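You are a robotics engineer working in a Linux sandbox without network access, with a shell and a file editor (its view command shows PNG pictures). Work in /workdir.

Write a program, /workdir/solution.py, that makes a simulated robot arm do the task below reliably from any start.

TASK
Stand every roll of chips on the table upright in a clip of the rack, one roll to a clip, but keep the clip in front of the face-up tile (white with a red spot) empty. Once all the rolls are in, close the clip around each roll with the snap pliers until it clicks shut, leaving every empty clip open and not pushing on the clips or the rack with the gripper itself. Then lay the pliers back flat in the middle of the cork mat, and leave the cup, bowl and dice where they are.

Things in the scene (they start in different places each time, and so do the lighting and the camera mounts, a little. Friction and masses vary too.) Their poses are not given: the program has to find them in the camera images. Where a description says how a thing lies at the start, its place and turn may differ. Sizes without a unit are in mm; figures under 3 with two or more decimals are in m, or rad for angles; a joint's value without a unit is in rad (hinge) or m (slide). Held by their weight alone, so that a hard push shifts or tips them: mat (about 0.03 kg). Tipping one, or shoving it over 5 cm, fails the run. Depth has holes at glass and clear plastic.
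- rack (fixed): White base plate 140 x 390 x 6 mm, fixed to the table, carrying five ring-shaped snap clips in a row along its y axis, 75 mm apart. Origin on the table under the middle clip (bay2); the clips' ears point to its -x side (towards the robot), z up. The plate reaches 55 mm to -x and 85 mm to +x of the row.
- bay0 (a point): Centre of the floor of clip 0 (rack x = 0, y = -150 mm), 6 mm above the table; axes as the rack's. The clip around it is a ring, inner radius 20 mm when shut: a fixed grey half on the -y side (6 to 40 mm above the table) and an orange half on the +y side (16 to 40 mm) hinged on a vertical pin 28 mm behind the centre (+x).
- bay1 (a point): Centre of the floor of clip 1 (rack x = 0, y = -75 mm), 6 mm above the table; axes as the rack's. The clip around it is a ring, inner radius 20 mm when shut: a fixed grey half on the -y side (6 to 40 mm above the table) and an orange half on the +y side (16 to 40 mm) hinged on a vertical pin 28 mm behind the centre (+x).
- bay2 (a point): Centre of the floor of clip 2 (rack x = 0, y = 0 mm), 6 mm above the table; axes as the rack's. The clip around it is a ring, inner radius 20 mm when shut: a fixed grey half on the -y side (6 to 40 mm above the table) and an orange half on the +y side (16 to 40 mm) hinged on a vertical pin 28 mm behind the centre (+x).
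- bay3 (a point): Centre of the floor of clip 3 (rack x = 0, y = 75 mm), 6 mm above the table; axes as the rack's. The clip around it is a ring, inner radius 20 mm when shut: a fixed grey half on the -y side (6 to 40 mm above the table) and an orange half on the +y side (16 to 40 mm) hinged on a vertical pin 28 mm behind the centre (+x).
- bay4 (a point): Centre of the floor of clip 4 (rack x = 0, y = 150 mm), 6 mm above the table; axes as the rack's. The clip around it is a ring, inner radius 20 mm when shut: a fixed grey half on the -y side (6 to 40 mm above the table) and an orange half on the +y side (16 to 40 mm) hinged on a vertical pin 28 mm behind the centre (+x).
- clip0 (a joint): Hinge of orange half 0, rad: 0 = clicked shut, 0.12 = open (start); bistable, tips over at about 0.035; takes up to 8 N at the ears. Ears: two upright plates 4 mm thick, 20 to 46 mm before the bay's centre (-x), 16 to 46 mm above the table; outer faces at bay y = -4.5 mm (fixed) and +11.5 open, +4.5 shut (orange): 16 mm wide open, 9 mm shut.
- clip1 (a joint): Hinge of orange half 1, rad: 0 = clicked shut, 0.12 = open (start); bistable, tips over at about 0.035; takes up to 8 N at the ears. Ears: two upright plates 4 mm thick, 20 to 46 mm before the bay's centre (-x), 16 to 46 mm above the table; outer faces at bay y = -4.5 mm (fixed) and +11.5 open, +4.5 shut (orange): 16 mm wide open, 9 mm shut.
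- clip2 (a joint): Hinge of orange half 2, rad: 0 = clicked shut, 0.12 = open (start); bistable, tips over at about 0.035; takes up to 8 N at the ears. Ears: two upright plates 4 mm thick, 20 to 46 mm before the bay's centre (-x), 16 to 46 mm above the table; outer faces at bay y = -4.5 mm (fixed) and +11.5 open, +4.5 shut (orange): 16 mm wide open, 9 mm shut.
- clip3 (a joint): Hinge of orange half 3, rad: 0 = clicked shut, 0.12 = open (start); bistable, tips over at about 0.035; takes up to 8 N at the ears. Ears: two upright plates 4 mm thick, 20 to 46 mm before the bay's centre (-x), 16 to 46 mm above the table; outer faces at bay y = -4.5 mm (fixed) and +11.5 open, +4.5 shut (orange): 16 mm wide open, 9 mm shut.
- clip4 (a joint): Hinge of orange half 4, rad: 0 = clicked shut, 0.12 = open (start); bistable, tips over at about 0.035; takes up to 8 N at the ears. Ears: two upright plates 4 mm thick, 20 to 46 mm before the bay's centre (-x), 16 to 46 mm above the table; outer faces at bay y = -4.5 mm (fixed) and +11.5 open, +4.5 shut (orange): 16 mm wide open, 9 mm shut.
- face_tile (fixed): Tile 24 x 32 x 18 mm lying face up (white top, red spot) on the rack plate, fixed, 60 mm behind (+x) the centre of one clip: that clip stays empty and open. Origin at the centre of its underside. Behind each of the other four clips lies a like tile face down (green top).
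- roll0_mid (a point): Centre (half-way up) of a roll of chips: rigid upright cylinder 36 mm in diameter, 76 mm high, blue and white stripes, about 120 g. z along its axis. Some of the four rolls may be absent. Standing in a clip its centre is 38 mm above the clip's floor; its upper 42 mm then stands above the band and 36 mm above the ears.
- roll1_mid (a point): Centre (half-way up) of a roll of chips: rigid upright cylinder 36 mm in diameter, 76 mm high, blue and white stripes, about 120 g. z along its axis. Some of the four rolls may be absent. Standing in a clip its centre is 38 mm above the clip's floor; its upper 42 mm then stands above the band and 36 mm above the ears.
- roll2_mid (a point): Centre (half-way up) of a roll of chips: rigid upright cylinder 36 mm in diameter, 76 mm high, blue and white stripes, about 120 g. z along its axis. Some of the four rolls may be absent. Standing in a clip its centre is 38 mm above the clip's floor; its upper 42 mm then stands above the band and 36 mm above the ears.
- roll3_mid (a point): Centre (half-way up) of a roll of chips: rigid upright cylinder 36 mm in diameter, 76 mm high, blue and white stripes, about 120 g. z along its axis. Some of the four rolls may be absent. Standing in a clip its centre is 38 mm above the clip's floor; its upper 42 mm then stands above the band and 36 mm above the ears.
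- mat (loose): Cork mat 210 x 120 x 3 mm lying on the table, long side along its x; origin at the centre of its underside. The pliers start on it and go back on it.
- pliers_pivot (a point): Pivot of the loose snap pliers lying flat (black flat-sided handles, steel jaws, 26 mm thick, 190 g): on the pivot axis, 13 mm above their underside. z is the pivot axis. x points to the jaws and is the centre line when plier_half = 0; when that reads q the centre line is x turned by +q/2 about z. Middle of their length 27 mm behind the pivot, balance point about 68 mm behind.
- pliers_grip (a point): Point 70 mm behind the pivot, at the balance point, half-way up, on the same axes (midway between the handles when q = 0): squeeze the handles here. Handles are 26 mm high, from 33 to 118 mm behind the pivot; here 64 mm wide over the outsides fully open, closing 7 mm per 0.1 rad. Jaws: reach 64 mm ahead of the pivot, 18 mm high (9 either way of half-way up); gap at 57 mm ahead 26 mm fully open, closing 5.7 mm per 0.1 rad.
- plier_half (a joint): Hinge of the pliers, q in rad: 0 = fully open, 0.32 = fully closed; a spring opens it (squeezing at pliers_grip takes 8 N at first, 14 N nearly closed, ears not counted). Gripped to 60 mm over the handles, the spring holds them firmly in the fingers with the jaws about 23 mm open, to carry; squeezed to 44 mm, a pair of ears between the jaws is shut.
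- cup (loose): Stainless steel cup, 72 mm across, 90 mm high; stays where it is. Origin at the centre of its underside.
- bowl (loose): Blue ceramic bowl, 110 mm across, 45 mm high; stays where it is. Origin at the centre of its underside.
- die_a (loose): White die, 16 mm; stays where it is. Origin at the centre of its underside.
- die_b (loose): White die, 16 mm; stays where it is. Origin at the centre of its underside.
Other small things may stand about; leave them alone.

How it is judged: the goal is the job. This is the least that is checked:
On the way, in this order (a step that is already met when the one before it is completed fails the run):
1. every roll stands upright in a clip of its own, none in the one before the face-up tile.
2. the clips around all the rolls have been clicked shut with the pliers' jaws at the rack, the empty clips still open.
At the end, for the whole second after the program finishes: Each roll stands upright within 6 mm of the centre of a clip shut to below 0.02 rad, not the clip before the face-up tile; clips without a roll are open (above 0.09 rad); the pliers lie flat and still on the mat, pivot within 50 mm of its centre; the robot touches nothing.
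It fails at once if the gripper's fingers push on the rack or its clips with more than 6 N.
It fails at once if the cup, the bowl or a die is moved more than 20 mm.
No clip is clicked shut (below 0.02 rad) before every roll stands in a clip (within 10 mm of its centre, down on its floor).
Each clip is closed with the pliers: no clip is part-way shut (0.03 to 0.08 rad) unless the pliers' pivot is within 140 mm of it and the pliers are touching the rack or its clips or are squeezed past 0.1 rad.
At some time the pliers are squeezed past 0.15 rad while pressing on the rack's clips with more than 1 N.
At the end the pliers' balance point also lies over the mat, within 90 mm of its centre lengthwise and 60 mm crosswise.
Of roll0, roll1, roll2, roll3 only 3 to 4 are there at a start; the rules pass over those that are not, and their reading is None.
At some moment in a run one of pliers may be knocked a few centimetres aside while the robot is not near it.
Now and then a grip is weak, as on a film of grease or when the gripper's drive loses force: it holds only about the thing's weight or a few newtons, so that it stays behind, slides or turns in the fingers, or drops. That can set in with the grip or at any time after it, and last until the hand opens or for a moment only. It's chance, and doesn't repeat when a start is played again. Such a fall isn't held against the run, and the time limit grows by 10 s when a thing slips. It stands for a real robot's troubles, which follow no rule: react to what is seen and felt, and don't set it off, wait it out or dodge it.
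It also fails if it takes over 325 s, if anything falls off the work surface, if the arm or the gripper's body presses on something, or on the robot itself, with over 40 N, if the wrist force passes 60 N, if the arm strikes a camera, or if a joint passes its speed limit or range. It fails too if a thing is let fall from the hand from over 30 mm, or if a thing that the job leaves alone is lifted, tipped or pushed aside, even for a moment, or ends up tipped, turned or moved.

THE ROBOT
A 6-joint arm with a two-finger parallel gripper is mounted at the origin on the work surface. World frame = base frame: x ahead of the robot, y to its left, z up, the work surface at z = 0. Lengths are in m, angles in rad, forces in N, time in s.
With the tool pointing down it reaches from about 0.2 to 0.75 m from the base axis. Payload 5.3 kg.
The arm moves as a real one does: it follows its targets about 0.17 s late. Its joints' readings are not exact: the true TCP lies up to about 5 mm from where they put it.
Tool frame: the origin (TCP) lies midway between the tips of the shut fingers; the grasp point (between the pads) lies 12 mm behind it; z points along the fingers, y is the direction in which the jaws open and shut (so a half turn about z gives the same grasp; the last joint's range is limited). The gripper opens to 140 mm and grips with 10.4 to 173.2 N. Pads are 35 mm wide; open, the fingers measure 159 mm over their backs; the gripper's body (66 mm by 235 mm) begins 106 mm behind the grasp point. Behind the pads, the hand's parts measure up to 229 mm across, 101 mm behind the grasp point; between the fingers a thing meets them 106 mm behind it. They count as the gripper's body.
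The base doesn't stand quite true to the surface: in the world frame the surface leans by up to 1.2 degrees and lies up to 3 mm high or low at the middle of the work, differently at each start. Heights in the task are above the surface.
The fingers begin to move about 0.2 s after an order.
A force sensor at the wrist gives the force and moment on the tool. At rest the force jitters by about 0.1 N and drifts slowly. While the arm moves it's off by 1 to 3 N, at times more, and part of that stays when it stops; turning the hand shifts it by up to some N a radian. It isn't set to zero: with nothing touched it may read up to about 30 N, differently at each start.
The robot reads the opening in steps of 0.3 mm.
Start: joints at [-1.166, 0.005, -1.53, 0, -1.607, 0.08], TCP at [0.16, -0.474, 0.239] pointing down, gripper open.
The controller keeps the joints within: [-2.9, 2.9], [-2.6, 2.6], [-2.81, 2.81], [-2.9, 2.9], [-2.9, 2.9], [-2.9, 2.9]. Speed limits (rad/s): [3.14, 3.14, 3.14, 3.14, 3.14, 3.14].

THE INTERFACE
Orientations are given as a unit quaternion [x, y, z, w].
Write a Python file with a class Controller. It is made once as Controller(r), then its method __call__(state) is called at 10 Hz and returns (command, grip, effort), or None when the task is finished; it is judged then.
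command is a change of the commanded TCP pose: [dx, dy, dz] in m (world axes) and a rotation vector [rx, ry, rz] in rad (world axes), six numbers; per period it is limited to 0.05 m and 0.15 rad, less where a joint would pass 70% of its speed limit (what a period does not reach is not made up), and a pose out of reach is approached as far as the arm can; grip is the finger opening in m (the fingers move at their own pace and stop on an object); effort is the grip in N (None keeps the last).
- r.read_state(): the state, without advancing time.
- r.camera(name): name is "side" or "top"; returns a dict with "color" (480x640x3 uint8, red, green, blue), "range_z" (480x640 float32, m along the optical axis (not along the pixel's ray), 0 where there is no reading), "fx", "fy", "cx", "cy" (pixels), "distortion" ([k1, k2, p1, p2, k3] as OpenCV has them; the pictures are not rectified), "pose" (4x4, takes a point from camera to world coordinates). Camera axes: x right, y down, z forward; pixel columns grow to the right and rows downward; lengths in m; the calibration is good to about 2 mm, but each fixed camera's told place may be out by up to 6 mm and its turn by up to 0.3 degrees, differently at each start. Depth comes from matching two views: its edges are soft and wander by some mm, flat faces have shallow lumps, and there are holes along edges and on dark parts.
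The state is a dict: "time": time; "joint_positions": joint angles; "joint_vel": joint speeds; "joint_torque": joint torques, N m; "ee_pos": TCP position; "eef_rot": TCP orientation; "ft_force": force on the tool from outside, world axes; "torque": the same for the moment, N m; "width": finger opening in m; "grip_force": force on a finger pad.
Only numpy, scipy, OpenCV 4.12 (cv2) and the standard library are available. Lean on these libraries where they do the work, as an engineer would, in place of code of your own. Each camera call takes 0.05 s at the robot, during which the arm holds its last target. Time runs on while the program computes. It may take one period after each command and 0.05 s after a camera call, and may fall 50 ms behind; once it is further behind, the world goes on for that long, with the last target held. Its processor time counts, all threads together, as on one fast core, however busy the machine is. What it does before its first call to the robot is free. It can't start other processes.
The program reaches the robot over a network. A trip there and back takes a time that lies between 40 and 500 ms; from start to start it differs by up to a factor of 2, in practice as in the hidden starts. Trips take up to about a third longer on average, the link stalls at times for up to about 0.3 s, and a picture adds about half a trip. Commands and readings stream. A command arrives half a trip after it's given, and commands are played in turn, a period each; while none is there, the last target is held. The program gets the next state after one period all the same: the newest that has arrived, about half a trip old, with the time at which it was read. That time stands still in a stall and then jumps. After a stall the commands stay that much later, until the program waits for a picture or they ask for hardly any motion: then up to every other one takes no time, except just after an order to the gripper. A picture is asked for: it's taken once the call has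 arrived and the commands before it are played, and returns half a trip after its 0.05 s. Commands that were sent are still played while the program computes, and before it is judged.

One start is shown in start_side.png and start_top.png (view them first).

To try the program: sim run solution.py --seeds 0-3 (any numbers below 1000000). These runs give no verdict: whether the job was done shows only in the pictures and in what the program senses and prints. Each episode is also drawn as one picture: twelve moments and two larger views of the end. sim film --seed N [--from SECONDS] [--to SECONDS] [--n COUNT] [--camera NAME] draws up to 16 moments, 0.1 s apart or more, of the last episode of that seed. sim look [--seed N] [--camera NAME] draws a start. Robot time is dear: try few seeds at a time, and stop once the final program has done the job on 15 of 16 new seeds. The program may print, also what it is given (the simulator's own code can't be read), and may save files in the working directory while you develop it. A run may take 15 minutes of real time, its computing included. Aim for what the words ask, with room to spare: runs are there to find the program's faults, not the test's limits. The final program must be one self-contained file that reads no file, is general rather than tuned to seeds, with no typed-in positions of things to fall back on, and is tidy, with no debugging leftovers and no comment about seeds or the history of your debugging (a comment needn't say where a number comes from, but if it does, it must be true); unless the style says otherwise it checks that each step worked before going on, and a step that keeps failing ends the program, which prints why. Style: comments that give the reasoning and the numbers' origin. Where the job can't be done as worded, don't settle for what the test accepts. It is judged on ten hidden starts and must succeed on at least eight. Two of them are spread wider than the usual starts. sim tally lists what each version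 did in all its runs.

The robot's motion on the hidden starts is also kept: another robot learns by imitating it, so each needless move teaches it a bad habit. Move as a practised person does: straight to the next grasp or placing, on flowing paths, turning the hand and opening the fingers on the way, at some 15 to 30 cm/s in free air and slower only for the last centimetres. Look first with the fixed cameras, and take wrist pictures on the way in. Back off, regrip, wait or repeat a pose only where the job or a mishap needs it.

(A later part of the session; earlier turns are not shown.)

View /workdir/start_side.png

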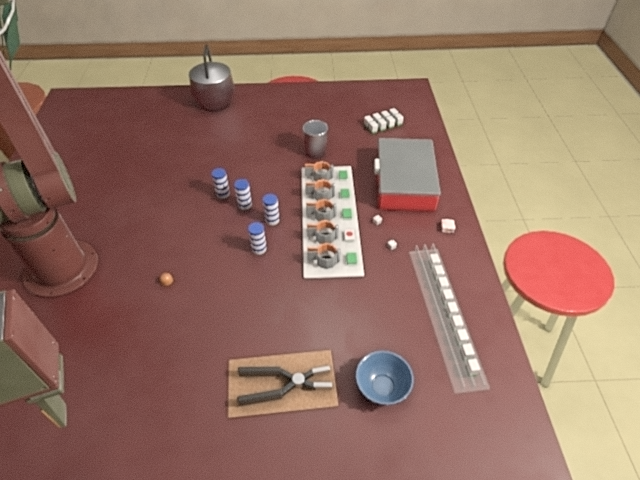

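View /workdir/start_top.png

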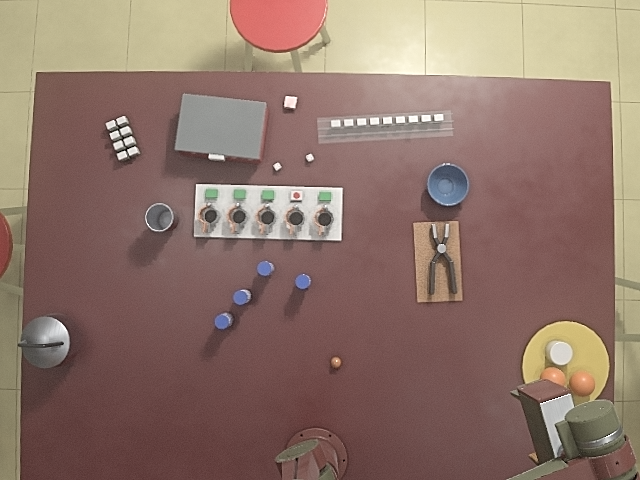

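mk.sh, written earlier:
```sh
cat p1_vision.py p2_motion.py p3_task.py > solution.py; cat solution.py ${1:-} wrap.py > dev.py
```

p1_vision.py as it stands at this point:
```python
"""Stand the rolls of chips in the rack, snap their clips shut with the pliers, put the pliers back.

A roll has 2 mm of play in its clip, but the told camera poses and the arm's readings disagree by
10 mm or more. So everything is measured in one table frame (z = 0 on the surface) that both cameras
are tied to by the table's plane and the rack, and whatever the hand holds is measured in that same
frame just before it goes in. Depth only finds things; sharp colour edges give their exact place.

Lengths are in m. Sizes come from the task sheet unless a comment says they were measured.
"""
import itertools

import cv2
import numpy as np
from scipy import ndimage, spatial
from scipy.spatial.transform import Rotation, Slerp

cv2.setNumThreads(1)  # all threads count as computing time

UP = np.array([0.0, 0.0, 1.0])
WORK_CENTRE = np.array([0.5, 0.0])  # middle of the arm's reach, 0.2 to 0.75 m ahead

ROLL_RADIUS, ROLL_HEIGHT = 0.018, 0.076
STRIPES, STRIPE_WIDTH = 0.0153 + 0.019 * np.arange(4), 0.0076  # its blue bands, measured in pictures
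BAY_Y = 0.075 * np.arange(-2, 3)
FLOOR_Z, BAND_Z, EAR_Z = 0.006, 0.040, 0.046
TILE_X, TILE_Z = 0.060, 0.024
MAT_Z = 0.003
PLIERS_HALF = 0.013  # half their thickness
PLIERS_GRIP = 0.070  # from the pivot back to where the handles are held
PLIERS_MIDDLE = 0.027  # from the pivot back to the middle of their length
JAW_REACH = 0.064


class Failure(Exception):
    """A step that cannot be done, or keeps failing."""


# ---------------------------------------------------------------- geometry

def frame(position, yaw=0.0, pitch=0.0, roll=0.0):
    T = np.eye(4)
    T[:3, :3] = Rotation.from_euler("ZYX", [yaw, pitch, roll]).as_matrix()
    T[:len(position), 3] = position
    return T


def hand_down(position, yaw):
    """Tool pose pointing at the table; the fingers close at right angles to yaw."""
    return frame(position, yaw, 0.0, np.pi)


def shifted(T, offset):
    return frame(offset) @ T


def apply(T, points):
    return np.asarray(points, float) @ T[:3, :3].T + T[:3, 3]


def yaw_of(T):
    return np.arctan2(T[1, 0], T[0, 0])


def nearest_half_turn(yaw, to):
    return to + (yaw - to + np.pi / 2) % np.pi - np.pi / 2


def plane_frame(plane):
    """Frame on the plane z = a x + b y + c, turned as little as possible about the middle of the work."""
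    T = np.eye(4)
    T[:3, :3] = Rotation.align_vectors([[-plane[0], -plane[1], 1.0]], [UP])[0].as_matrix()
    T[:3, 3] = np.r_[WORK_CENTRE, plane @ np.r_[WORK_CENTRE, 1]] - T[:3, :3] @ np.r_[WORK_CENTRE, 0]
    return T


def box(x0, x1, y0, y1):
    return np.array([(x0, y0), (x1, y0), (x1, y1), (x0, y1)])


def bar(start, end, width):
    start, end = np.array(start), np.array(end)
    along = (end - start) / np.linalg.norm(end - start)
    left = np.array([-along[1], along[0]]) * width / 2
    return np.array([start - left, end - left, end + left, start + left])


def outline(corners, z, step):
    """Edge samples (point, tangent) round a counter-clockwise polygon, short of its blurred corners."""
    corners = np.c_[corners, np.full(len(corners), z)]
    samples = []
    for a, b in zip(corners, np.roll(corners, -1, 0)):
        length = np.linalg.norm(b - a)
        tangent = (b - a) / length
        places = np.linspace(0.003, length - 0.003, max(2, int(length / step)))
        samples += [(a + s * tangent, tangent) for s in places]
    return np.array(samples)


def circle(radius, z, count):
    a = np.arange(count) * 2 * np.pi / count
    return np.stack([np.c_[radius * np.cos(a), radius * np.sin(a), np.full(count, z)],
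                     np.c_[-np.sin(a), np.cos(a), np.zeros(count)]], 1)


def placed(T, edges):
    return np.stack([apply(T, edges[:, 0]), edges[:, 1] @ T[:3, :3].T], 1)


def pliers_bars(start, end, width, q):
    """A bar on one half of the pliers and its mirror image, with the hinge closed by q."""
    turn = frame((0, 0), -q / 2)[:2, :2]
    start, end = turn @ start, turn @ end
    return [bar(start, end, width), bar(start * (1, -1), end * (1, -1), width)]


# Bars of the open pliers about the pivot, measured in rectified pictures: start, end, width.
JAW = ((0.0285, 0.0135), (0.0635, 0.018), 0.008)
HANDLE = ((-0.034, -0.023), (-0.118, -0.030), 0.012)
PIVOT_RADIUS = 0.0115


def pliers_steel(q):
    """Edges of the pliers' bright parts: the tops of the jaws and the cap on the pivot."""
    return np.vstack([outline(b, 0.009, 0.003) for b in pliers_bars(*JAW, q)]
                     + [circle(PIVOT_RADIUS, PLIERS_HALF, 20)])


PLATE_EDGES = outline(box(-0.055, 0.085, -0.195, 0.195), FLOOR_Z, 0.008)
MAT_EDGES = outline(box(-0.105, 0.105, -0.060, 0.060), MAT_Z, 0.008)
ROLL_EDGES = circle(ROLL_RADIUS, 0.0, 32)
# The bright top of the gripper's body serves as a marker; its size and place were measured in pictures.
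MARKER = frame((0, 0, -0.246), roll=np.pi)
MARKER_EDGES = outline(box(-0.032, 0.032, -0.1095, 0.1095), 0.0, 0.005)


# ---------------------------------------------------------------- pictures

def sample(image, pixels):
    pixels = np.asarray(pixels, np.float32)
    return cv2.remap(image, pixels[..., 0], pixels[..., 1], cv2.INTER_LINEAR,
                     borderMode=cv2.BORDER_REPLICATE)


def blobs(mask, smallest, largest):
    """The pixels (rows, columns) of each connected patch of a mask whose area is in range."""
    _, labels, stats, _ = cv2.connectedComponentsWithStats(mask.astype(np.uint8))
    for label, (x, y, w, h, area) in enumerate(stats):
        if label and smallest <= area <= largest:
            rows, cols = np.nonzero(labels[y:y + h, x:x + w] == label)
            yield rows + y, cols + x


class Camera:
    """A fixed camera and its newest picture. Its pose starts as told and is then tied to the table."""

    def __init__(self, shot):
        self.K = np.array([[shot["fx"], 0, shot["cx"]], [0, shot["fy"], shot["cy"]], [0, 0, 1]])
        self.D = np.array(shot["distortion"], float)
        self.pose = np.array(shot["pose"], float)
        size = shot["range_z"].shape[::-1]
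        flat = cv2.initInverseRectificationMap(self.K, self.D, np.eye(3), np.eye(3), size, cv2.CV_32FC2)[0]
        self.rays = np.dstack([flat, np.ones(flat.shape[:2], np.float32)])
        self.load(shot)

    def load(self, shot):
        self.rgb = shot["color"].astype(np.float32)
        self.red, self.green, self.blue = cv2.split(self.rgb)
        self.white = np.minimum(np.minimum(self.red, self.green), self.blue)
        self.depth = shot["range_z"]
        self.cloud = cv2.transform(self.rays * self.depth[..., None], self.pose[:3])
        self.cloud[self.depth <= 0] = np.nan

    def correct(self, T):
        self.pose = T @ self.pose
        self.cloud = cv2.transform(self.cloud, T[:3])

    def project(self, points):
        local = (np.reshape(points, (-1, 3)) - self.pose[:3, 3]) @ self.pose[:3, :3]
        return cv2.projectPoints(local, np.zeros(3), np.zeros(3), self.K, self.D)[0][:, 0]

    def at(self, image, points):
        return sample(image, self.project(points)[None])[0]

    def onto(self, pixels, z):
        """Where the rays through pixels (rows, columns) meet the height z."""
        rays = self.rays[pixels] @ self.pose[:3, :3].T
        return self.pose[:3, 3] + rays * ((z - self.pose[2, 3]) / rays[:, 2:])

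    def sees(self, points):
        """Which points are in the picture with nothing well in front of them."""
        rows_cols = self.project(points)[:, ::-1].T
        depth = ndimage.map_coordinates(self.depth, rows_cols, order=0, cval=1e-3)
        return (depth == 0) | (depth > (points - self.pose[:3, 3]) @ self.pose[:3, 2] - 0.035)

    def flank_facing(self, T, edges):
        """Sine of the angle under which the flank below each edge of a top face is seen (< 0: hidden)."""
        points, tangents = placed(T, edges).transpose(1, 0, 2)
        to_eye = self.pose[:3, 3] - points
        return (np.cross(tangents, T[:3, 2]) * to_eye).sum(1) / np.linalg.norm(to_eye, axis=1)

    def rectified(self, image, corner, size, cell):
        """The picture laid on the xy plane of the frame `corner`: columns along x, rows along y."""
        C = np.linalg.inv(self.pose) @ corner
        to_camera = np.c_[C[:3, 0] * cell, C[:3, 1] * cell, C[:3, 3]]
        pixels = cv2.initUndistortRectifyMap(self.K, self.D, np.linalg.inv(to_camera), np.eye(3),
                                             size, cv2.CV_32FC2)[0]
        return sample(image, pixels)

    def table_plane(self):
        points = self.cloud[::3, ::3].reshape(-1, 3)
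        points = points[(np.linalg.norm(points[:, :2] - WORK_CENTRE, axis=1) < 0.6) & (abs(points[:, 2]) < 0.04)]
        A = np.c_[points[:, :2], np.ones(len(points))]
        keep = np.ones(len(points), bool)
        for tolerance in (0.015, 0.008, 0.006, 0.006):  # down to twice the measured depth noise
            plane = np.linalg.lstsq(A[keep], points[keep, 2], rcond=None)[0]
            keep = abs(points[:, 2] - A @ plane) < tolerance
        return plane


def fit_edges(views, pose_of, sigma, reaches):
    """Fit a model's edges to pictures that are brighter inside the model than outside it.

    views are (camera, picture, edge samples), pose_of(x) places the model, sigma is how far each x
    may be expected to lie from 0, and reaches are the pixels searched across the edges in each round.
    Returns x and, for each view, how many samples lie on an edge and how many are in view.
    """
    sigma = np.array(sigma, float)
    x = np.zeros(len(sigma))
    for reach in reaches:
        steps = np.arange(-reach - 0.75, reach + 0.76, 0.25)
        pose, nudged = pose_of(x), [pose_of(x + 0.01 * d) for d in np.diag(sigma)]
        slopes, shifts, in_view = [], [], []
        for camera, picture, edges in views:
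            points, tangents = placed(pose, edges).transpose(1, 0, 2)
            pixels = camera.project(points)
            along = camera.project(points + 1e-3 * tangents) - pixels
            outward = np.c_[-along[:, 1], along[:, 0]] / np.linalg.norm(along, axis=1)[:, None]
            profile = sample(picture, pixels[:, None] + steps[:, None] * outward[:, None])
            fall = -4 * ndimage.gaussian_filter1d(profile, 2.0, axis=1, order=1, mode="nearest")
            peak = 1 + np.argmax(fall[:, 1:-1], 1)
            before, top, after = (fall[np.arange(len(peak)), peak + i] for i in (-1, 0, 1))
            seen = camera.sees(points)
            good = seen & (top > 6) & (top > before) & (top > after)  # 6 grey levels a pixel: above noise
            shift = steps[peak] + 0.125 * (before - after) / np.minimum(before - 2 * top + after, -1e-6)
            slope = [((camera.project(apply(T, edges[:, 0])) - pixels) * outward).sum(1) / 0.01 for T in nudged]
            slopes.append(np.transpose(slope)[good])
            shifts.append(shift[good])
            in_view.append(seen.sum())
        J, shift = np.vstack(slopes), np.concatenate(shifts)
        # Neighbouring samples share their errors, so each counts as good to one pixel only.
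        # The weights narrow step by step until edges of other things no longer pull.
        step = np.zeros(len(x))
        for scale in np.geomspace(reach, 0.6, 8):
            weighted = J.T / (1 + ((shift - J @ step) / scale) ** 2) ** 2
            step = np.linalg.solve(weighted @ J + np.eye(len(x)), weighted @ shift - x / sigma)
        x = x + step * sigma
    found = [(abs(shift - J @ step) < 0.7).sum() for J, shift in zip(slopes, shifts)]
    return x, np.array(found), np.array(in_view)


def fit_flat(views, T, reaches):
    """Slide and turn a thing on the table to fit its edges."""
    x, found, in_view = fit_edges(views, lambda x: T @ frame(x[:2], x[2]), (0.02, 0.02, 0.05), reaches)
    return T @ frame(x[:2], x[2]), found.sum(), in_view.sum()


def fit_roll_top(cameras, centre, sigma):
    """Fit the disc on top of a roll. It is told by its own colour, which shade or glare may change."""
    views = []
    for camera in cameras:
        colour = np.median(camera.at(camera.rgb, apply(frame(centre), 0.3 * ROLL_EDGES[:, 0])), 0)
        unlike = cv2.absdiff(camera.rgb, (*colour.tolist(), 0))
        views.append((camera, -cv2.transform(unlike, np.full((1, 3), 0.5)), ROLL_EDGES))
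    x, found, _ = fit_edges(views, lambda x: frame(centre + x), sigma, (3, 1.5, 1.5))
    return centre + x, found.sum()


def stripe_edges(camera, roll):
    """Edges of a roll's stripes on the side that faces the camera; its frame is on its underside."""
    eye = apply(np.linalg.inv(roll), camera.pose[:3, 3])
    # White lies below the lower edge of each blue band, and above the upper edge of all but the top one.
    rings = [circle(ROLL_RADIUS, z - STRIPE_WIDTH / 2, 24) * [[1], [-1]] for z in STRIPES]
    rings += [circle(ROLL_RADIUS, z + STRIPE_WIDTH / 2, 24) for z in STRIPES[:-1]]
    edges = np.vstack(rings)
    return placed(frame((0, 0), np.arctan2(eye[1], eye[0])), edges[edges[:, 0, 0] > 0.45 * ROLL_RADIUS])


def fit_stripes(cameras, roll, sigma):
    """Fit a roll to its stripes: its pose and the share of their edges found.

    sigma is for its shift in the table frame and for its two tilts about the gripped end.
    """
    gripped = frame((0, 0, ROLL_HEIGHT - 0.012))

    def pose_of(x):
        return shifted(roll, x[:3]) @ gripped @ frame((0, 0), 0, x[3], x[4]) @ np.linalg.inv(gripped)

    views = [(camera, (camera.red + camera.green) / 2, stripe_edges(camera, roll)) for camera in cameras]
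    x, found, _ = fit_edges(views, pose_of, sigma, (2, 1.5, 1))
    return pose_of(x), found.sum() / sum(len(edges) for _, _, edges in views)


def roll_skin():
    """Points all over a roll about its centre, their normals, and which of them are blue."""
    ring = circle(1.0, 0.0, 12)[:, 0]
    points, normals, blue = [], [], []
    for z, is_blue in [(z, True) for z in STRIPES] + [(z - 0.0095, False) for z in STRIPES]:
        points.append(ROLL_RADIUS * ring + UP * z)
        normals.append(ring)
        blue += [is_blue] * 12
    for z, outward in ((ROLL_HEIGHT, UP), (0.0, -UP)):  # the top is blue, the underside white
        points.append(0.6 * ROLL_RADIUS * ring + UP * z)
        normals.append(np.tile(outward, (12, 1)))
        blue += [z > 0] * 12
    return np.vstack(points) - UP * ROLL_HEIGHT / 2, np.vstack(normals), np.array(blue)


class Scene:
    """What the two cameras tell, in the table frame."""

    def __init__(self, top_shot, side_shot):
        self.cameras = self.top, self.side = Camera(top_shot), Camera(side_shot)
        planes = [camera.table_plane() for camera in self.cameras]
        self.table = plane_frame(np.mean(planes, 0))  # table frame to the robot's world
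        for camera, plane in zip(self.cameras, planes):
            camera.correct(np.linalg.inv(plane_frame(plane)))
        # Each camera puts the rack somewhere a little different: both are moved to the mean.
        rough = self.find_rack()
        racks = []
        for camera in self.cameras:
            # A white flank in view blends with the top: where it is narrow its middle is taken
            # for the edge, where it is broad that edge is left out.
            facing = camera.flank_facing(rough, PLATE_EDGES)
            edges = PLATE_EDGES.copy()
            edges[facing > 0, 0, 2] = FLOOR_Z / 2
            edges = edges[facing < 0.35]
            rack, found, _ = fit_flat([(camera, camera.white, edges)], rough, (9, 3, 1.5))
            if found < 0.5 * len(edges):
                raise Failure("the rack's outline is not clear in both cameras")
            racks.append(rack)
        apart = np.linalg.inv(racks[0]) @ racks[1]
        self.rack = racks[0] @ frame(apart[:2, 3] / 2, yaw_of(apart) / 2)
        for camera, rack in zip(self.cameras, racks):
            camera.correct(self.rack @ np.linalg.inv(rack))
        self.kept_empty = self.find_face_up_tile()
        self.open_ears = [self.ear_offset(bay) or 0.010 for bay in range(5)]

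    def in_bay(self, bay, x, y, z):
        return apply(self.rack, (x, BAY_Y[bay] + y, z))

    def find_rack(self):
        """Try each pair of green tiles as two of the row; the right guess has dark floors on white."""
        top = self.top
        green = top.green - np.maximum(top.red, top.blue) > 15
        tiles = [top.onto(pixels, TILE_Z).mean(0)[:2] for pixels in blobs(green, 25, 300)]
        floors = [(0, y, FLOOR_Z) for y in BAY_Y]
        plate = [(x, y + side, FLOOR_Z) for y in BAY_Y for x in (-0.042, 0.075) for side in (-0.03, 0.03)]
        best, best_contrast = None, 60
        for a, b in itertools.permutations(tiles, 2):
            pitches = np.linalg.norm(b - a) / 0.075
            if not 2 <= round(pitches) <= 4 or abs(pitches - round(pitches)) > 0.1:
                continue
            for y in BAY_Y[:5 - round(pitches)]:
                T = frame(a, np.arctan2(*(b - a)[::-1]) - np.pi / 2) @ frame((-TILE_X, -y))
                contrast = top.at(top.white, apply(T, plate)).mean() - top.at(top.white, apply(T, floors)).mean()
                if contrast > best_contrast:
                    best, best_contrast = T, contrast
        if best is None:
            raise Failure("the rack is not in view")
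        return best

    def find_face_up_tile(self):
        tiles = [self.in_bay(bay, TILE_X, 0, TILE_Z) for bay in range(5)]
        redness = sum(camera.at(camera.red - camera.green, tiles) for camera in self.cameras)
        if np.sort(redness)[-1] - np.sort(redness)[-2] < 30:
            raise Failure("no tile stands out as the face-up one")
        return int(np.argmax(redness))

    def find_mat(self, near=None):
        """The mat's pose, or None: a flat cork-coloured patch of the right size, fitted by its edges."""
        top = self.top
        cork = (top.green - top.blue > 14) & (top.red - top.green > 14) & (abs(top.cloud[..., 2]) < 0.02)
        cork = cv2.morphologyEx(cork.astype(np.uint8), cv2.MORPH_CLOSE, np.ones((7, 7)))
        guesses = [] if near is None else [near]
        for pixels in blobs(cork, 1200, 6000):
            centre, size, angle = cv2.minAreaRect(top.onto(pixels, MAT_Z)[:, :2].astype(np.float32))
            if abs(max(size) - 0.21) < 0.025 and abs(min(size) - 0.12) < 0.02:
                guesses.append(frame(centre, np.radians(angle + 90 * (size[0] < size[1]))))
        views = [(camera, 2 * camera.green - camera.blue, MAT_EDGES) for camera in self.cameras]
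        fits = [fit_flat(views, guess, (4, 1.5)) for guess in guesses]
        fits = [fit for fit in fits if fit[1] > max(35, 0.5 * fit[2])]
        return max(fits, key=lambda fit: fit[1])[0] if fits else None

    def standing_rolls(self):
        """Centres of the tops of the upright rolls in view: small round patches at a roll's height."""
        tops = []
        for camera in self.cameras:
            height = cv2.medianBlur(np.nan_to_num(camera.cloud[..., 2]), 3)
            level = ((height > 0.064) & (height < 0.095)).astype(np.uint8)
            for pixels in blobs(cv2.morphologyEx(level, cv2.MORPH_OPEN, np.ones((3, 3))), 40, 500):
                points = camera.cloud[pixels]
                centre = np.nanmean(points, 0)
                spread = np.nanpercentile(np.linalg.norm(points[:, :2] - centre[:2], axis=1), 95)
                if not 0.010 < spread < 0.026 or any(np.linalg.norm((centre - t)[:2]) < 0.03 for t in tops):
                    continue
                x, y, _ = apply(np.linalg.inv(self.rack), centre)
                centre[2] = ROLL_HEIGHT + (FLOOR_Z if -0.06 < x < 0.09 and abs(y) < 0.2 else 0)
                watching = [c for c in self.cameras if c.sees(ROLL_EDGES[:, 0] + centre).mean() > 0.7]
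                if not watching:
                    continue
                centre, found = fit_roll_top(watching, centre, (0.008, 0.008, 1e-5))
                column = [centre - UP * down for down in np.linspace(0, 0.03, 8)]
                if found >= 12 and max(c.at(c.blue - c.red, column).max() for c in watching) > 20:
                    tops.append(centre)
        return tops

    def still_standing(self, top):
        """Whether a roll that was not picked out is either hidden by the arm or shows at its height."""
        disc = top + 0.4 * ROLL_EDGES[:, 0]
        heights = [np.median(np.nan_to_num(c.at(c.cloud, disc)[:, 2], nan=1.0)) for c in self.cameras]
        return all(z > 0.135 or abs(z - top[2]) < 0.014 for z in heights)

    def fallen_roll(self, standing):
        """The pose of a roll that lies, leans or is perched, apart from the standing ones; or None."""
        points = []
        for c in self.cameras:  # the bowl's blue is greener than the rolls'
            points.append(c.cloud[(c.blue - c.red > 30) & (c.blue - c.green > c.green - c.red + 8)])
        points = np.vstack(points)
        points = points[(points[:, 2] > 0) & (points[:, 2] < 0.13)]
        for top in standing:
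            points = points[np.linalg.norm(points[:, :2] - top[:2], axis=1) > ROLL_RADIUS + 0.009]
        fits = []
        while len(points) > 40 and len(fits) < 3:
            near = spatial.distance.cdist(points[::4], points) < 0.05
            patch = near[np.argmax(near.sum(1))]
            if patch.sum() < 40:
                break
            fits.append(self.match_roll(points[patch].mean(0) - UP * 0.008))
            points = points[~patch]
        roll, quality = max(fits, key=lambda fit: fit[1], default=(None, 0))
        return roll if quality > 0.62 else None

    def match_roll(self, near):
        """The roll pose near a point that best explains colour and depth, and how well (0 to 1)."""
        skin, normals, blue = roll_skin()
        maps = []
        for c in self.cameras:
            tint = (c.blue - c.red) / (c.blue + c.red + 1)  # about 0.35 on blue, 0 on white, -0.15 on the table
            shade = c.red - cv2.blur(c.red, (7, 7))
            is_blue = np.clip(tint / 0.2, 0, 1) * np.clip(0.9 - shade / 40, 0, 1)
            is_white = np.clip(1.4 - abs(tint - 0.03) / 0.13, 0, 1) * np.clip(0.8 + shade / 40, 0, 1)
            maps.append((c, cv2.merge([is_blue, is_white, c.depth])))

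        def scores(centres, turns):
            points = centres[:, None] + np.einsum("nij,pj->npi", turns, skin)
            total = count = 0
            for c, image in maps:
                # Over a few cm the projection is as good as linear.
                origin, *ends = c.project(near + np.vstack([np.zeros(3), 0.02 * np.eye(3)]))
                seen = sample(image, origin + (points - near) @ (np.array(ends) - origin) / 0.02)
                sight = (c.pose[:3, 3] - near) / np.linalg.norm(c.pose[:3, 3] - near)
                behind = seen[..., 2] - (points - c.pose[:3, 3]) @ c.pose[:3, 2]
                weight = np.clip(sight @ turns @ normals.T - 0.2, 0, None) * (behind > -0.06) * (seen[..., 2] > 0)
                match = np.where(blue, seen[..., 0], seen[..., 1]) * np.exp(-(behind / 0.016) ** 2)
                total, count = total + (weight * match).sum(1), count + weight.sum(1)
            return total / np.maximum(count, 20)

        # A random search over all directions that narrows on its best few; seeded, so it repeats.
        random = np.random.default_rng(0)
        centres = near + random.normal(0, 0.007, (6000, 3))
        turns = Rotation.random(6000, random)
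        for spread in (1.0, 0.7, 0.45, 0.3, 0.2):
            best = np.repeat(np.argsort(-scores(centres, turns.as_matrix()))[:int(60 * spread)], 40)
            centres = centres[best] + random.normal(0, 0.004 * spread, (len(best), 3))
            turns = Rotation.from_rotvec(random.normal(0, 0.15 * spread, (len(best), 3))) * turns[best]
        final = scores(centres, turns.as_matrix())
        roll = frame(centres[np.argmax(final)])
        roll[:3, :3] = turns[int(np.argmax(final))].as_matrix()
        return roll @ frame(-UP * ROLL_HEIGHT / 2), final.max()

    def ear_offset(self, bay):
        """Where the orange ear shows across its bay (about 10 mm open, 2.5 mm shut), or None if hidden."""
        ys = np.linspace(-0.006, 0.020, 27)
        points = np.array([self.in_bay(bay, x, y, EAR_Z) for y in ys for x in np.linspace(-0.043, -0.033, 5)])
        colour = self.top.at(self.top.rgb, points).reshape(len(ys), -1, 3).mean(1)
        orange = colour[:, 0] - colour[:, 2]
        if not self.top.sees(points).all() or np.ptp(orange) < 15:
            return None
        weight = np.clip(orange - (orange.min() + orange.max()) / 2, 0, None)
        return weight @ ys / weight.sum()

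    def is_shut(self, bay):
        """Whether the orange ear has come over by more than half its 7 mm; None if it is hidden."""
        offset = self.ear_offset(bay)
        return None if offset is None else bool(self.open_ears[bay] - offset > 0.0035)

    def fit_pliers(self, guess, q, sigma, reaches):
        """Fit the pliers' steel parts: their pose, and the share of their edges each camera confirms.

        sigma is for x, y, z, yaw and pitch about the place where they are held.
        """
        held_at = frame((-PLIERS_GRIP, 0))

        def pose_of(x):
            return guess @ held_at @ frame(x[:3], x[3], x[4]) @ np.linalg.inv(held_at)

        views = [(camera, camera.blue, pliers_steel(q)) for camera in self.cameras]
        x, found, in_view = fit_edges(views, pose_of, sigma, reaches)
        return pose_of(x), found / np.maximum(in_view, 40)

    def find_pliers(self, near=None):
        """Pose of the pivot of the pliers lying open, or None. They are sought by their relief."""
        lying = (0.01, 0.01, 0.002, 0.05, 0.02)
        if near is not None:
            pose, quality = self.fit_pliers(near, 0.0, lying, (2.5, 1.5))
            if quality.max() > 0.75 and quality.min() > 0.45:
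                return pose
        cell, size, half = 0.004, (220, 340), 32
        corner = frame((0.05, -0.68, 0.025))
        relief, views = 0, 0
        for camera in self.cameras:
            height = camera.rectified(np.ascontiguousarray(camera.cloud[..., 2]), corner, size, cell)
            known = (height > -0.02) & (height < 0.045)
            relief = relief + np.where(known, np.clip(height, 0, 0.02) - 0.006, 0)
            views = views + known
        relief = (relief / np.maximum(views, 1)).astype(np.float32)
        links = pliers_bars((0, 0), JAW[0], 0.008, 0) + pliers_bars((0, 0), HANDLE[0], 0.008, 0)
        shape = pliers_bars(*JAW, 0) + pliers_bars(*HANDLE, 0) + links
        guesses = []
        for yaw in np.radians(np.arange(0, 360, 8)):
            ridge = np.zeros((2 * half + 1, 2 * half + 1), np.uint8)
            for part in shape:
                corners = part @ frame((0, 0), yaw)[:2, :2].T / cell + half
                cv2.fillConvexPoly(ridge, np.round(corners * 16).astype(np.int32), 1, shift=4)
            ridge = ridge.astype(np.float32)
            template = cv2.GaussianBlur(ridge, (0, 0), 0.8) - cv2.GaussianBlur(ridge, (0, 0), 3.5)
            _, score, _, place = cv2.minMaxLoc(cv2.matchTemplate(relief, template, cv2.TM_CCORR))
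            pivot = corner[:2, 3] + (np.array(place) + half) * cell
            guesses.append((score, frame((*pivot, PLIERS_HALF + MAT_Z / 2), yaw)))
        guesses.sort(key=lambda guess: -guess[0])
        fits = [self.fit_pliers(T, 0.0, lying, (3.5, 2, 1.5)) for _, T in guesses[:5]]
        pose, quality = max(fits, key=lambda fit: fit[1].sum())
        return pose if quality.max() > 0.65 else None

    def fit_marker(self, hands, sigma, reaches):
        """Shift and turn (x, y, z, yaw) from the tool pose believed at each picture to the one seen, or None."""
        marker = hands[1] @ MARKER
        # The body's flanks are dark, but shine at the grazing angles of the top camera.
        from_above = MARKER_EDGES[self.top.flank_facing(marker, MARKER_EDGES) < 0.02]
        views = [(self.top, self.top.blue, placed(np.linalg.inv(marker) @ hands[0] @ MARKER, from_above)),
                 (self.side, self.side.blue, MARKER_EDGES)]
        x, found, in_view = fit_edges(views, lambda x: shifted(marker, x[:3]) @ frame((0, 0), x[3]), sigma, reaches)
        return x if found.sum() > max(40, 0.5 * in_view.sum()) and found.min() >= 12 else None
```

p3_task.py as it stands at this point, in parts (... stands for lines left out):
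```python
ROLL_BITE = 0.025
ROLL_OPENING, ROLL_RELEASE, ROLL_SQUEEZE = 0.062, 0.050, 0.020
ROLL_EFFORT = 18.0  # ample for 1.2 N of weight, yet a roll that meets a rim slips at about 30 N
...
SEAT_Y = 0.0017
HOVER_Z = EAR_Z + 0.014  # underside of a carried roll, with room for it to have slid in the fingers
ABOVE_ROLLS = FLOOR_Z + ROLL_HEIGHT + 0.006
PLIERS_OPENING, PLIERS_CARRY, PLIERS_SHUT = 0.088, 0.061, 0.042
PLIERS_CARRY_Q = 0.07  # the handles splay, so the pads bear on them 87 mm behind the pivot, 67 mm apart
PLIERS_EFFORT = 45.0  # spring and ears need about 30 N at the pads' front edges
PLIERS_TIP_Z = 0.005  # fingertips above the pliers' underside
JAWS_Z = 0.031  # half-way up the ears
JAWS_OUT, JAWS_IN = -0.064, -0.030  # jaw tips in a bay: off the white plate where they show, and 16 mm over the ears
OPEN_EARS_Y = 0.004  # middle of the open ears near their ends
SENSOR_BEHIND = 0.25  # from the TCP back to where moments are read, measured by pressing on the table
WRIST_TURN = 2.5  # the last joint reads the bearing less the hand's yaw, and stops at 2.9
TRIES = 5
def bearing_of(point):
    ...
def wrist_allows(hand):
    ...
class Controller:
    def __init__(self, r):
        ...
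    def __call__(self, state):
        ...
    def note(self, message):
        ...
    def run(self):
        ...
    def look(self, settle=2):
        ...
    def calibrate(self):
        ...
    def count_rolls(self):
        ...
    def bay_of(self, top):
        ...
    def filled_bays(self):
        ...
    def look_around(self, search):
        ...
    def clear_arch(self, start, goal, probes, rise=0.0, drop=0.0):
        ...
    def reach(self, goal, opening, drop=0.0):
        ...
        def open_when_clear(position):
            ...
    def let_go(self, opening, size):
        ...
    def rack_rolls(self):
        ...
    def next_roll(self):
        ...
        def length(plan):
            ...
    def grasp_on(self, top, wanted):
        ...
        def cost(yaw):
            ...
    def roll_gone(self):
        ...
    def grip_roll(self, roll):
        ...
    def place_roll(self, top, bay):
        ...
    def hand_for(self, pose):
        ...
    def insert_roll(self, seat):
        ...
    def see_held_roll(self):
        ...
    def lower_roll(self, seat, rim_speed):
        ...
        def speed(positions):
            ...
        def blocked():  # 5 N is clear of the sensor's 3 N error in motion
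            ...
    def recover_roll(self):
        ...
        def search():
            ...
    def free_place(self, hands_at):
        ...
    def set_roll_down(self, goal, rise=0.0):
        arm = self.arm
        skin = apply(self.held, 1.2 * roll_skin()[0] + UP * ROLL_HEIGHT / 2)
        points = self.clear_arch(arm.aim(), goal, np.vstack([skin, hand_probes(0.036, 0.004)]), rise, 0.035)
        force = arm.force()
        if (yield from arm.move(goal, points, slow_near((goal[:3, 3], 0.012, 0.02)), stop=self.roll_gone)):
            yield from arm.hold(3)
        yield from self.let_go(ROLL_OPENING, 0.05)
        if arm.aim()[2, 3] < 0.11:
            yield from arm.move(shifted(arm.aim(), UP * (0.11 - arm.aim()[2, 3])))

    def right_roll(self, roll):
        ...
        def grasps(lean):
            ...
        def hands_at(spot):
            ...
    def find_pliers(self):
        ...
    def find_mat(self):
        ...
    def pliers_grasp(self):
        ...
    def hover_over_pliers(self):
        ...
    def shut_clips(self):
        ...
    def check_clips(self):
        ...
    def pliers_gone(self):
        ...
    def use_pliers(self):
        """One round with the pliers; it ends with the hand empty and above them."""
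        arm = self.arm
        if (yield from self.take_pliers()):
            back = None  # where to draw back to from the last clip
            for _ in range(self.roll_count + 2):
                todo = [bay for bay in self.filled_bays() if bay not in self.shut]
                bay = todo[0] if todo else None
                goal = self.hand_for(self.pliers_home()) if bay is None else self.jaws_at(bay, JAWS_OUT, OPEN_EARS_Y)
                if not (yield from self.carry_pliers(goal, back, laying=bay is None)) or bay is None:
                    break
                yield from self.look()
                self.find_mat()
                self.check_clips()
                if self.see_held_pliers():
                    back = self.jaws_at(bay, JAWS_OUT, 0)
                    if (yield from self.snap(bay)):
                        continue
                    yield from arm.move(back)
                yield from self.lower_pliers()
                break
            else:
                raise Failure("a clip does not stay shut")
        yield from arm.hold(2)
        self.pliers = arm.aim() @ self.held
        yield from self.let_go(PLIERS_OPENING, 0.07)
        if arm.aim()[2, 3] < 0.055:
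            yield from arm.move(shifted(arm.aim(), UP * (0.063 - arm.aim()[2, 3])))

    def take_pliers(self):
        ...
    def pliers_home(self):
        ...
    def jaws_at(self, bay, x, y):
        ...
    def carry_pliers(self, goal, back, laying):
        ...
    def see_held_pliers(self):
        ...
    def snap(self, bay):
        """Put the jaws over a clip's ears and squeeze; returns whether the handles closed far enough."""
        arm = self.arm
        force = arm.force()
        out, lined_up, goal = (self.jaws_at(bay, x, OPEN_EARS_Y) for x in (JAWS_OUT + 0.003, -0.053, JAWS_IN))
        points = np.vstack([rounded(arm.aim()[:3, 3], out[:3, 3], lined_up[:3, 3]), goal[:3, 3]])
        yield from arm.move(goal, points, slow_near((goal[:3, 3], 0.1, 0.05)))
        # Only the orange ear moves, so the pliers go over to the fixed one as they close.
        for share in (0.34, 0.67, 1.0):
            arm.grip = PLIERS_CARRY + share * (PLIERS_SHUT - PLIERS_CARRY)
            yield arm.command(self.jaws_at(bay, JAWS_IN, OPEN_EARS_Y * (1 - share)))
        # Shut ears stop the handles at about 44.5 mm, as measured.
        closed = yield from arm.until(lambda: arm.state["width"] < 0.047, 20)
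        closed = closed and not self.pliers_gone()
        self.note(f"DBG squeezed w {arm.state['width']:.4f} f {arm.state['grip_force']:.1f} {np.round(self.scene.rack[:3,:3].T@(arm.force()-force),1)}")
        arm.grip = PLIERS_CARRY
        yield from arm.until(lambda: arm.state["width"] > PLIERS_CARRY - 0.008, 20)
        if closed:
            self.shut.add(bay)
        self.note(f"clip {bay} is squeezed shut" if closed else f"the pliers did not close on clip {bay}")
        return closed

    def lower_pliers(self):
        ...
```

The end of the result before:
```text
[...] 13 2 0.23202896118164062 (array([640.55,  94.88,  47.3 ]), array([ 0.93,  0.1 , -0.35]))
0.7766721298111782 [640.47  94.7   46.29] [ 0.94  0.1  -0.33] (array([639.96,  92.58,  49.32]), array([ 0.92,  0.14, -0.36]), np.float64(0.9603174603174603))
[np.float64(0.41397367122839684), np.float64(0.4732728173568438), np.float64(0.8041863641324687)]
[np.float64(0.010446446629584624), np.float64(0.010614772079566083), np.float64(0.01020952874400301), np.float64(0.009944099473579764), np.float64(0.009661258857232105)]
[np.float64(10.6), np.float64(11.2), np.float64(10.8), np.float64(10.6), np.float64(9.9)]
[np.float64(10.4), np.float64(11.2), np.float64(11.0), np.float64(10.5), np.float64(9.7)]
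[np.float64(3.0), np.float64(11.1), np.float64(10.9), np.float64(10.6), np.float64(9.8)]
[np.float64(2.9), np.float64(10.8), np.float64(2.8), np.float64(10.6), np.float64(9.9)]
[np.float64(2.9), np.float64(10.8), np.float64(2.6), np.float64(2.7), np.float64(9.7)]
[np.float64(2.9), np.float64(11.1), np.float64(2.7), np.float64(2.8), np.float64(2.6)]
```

```bash
cd /workdir; python3 - <<'E'
s=open('p1_vision.py').read()
s=s.replace('''        return roll if quality > 0.62 else None
''','''        if quality < 0.6:  # rolls were seen to score about 0.75, the bowl and the clips below 0.5
            return None
        exact, confirmed = fit_stripes(self.cameras, roll, (0.003, 0.003, 0.003, 0.1, 0.1))
        return exact if confirmed > 0.45 else roll
''')
open('p1_vision.py','w').write(s)
s=open('p3_task.py').read()
s=s.replace("range(self.roll_count + 2):","range(self.roll_count + TRIES):").replace("        force = arm.force()\n        if (yield from arm.move(goal, points, slow_near((goal[:3, 3], 0.012","        if (yield from arm.move(goal, points, slow_near((goal[:3, 3], 0.012")
open('p3_task.py','w').write(s)
E
sh mk.sh; sim run dev.py --seeds 1-4
```

```text
seed 1: ran (2.33 s, 0.38 s of it while the program computed)
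  peaks (forces smoothed over 0.04 s; joint_speed as a share of its limit): {'wrist_N': 0.05, 'joint_speed': 0.0}
  printed:
       0.7 s  3 rolls; clip 1 stays empty
    Traceback (most recent call last):
      File "/workdir/dev.py", line 1395, in __call__
        try: o=super().__call__(st)
               ~~~~~~~~~~~~~~~~^^^^
      File "/workdir/dev.py", line 827, in __call__
        return next(self.job), self.arm.grip, self.arm.effort
               ~~~~^^^^^^^^^^
      File "/workdir/dev.py", line 849, in run
        yield from self.rack_rolls()
      File "/workdir/dev.py", line 952, in rack_rolls
        yield from self.place_roll(*self.next_roll())
      File "/workdir/dev.py", line 1010, in place_roll
        grasp = self.grasp_on(top, show)
      File "/workdir/dev.py", line 980, in grasp_on
        rings = [hand_probes(ROLL_OPENING, margin) for margin in (0.0, 0.004, 0.008, 0.012)]
                 ~~~~~~~~~~~^^^^^^^^^^^^^^^^^^^^^^
      File "/workdir/dev.py", line 622, in hand_probes
        return np.vstack(fingers + body)
               ~~~~~~~~~^^^^^^^^^^^^^^^^
    ValueError: all the input array dimensions except for the concatenation axis must match exactly, but along dimension 1, the array at index 0 has size 0 and the array at index 3 has size 3
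    
    saved 51215
seed 2: ran (2.26 s, 0.39 s of it while the program computed)
  peaks (forces smoothed over 0.04 s; joint_speed as a share of its limit): {'wrist_N': 0.05, 'joint_speed': 0.0}
  printed:
       0.7 s  4 rolls; clip 1 stays empty
    Traceback (most recent call last):
      File "/workdir/dev.py", line 1395, in __call__
        try: o=super().__call__(st)
               ~~~~~~~~~~~~~~~~^^^^
      File "/workdir/dev.py", line 827, in __call__
        return next(self.job), self.arm.grip, self.arm.effort
               ~~~~^^^^^^^^^^
      File "/workdir/dev.py", line 849, in run
        yield from self.rack_rolls()
      File "/workdir/dev.py", line 952, in rack_rolls
        yield from self.place_roll(*self.next_roll())
      File "/workdir/dev.py", line 1010, in place_roll
        grasp = self.grasp_on(top, show)
      File "/workdir/dev.py", line 980, in grasp_on
        rings = [hand_probes(ROLL_OPENING, margin) for margin in (0.0, 0.004, 0.008, 0.012)]
                 ~~~~~~~~~~~^^^^^^^^^^^^^^^^^^^^^^
      File "/workdir/dev.py", line 622, in hand_probes
        return np.vstack(fingers + body)
               ~~~~~~~~~^^^^^^^^^^^^^^^^
    ValueError: all the input array dimensions except for the concatenation axis must match exactly, but along dimension 1, the array at index 0 has size 0 and the array at index 3 has size 3
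    
    saved 49120
seed 3: ran (2.28 s, 0.39 s of it while the program computed)
  peaks (forces smoothed over 0.04 s; joint_speed as a share of its limit): {'wrist_N': 0.09, 'joint_speed': 0.0}
  printed:
       0.7 s  4 rolls; clip 0 stays empty
    Traceback (most recent call last):
      File "/workdir/dev.py", line 1395, in __call__
        try: o=super().__call__(st)
               ~~~~~~~~~~~~~~~~^^^^
      File "/workdir/dev.py", line 827, in __call__
        return next(self.job), self.arm.grip, self.arm.effort
               ~~~~^^^^^^^^^^
      File "/workdir/dev.py", line 849, in run
        yield from self.rack_rolls()
      File "/workdir/dev.py", line 952, in rack_rolls
        yield from self.place_roll(*self.next_roll())
      File "/workdir/dev.py", line 1010, in place_roll
        grasp = self.grasp_on(top, show)
      File "/workdir/dev.py", line 980, in grasp_on
        rings = [hand_probes(ROLL_OPENING, margin) for margin in (0.0, 0.004, 0.008, 0.012)]
                 ~~~~~~~~~~~^^^^^^^^^^^^^^^^^^^^^^
      File "/workdir/dev.py", line 622, in hand_probes
        return np.vstack(fingers + body)
               ~~~~~~~~~^^^^^^^^^^^^^^^^
    ValueError: all the input array dimensions except for the concatenation axis must match exactly, but along dimension 1, the array at index 0 has size 0 and the array at index 3 has size 3
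    
    saved 47785
seed 4: ran (2.28 s, 0.38 s of it while the program computed)
  peaks (forces smoothed over 0.04 s; joint_speed as a share of its limit): {'wrist_N': 0.05, 'joint_speed': 0.0}
  printed:
       0.7 s  3 rolls; clip 0 stays empty
    Traceback (most recent call last):
      File "/workdir/dev.py", line 1395, in __call__
        try: o=super().__call__(st)
               ~~~~~~~~~~~~~~~~^^^^
      File "/workdir/dev.py", line 827, in __call__
        return next(self.job), self.arm.grip, self.arm.effort
               ~~~~^^^^^^^^^^
      File "/workdir/dev.py", line 849, in run
        yield from self.rack_rolls()
      File "/workdir/dev.py", line 952, in rack_rolls
        yield from self.place_roll(*self.next_roll())
      File "/workdir/dev.py", line 1010, in place_roll
        grasp = self.grasp_on(top, show)
      File "/workdir/dev.py", line 980, in grasp_on
        rings = [hand_probes(ROLL_OPENING, margin) for margin in (0.0, 0.004, 0.008, 0.012)]
                 ~~~~~~~~~~~^^^^^^^^^^^^^^^^^^^^^^
      File "/workdir/dev.py", line 622, in hand_probes
        return np.vstack(fingers + body)
               ~~~~~~~~~^^^^^^^^^^^^^^^^
    ValueError: all the input array dimensions except for the concatenation axis must match exactly, but along dimension 1, the array at index 0 has size 0 and the array at index 3 has size 3
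    
    saved 50550
4 run
```

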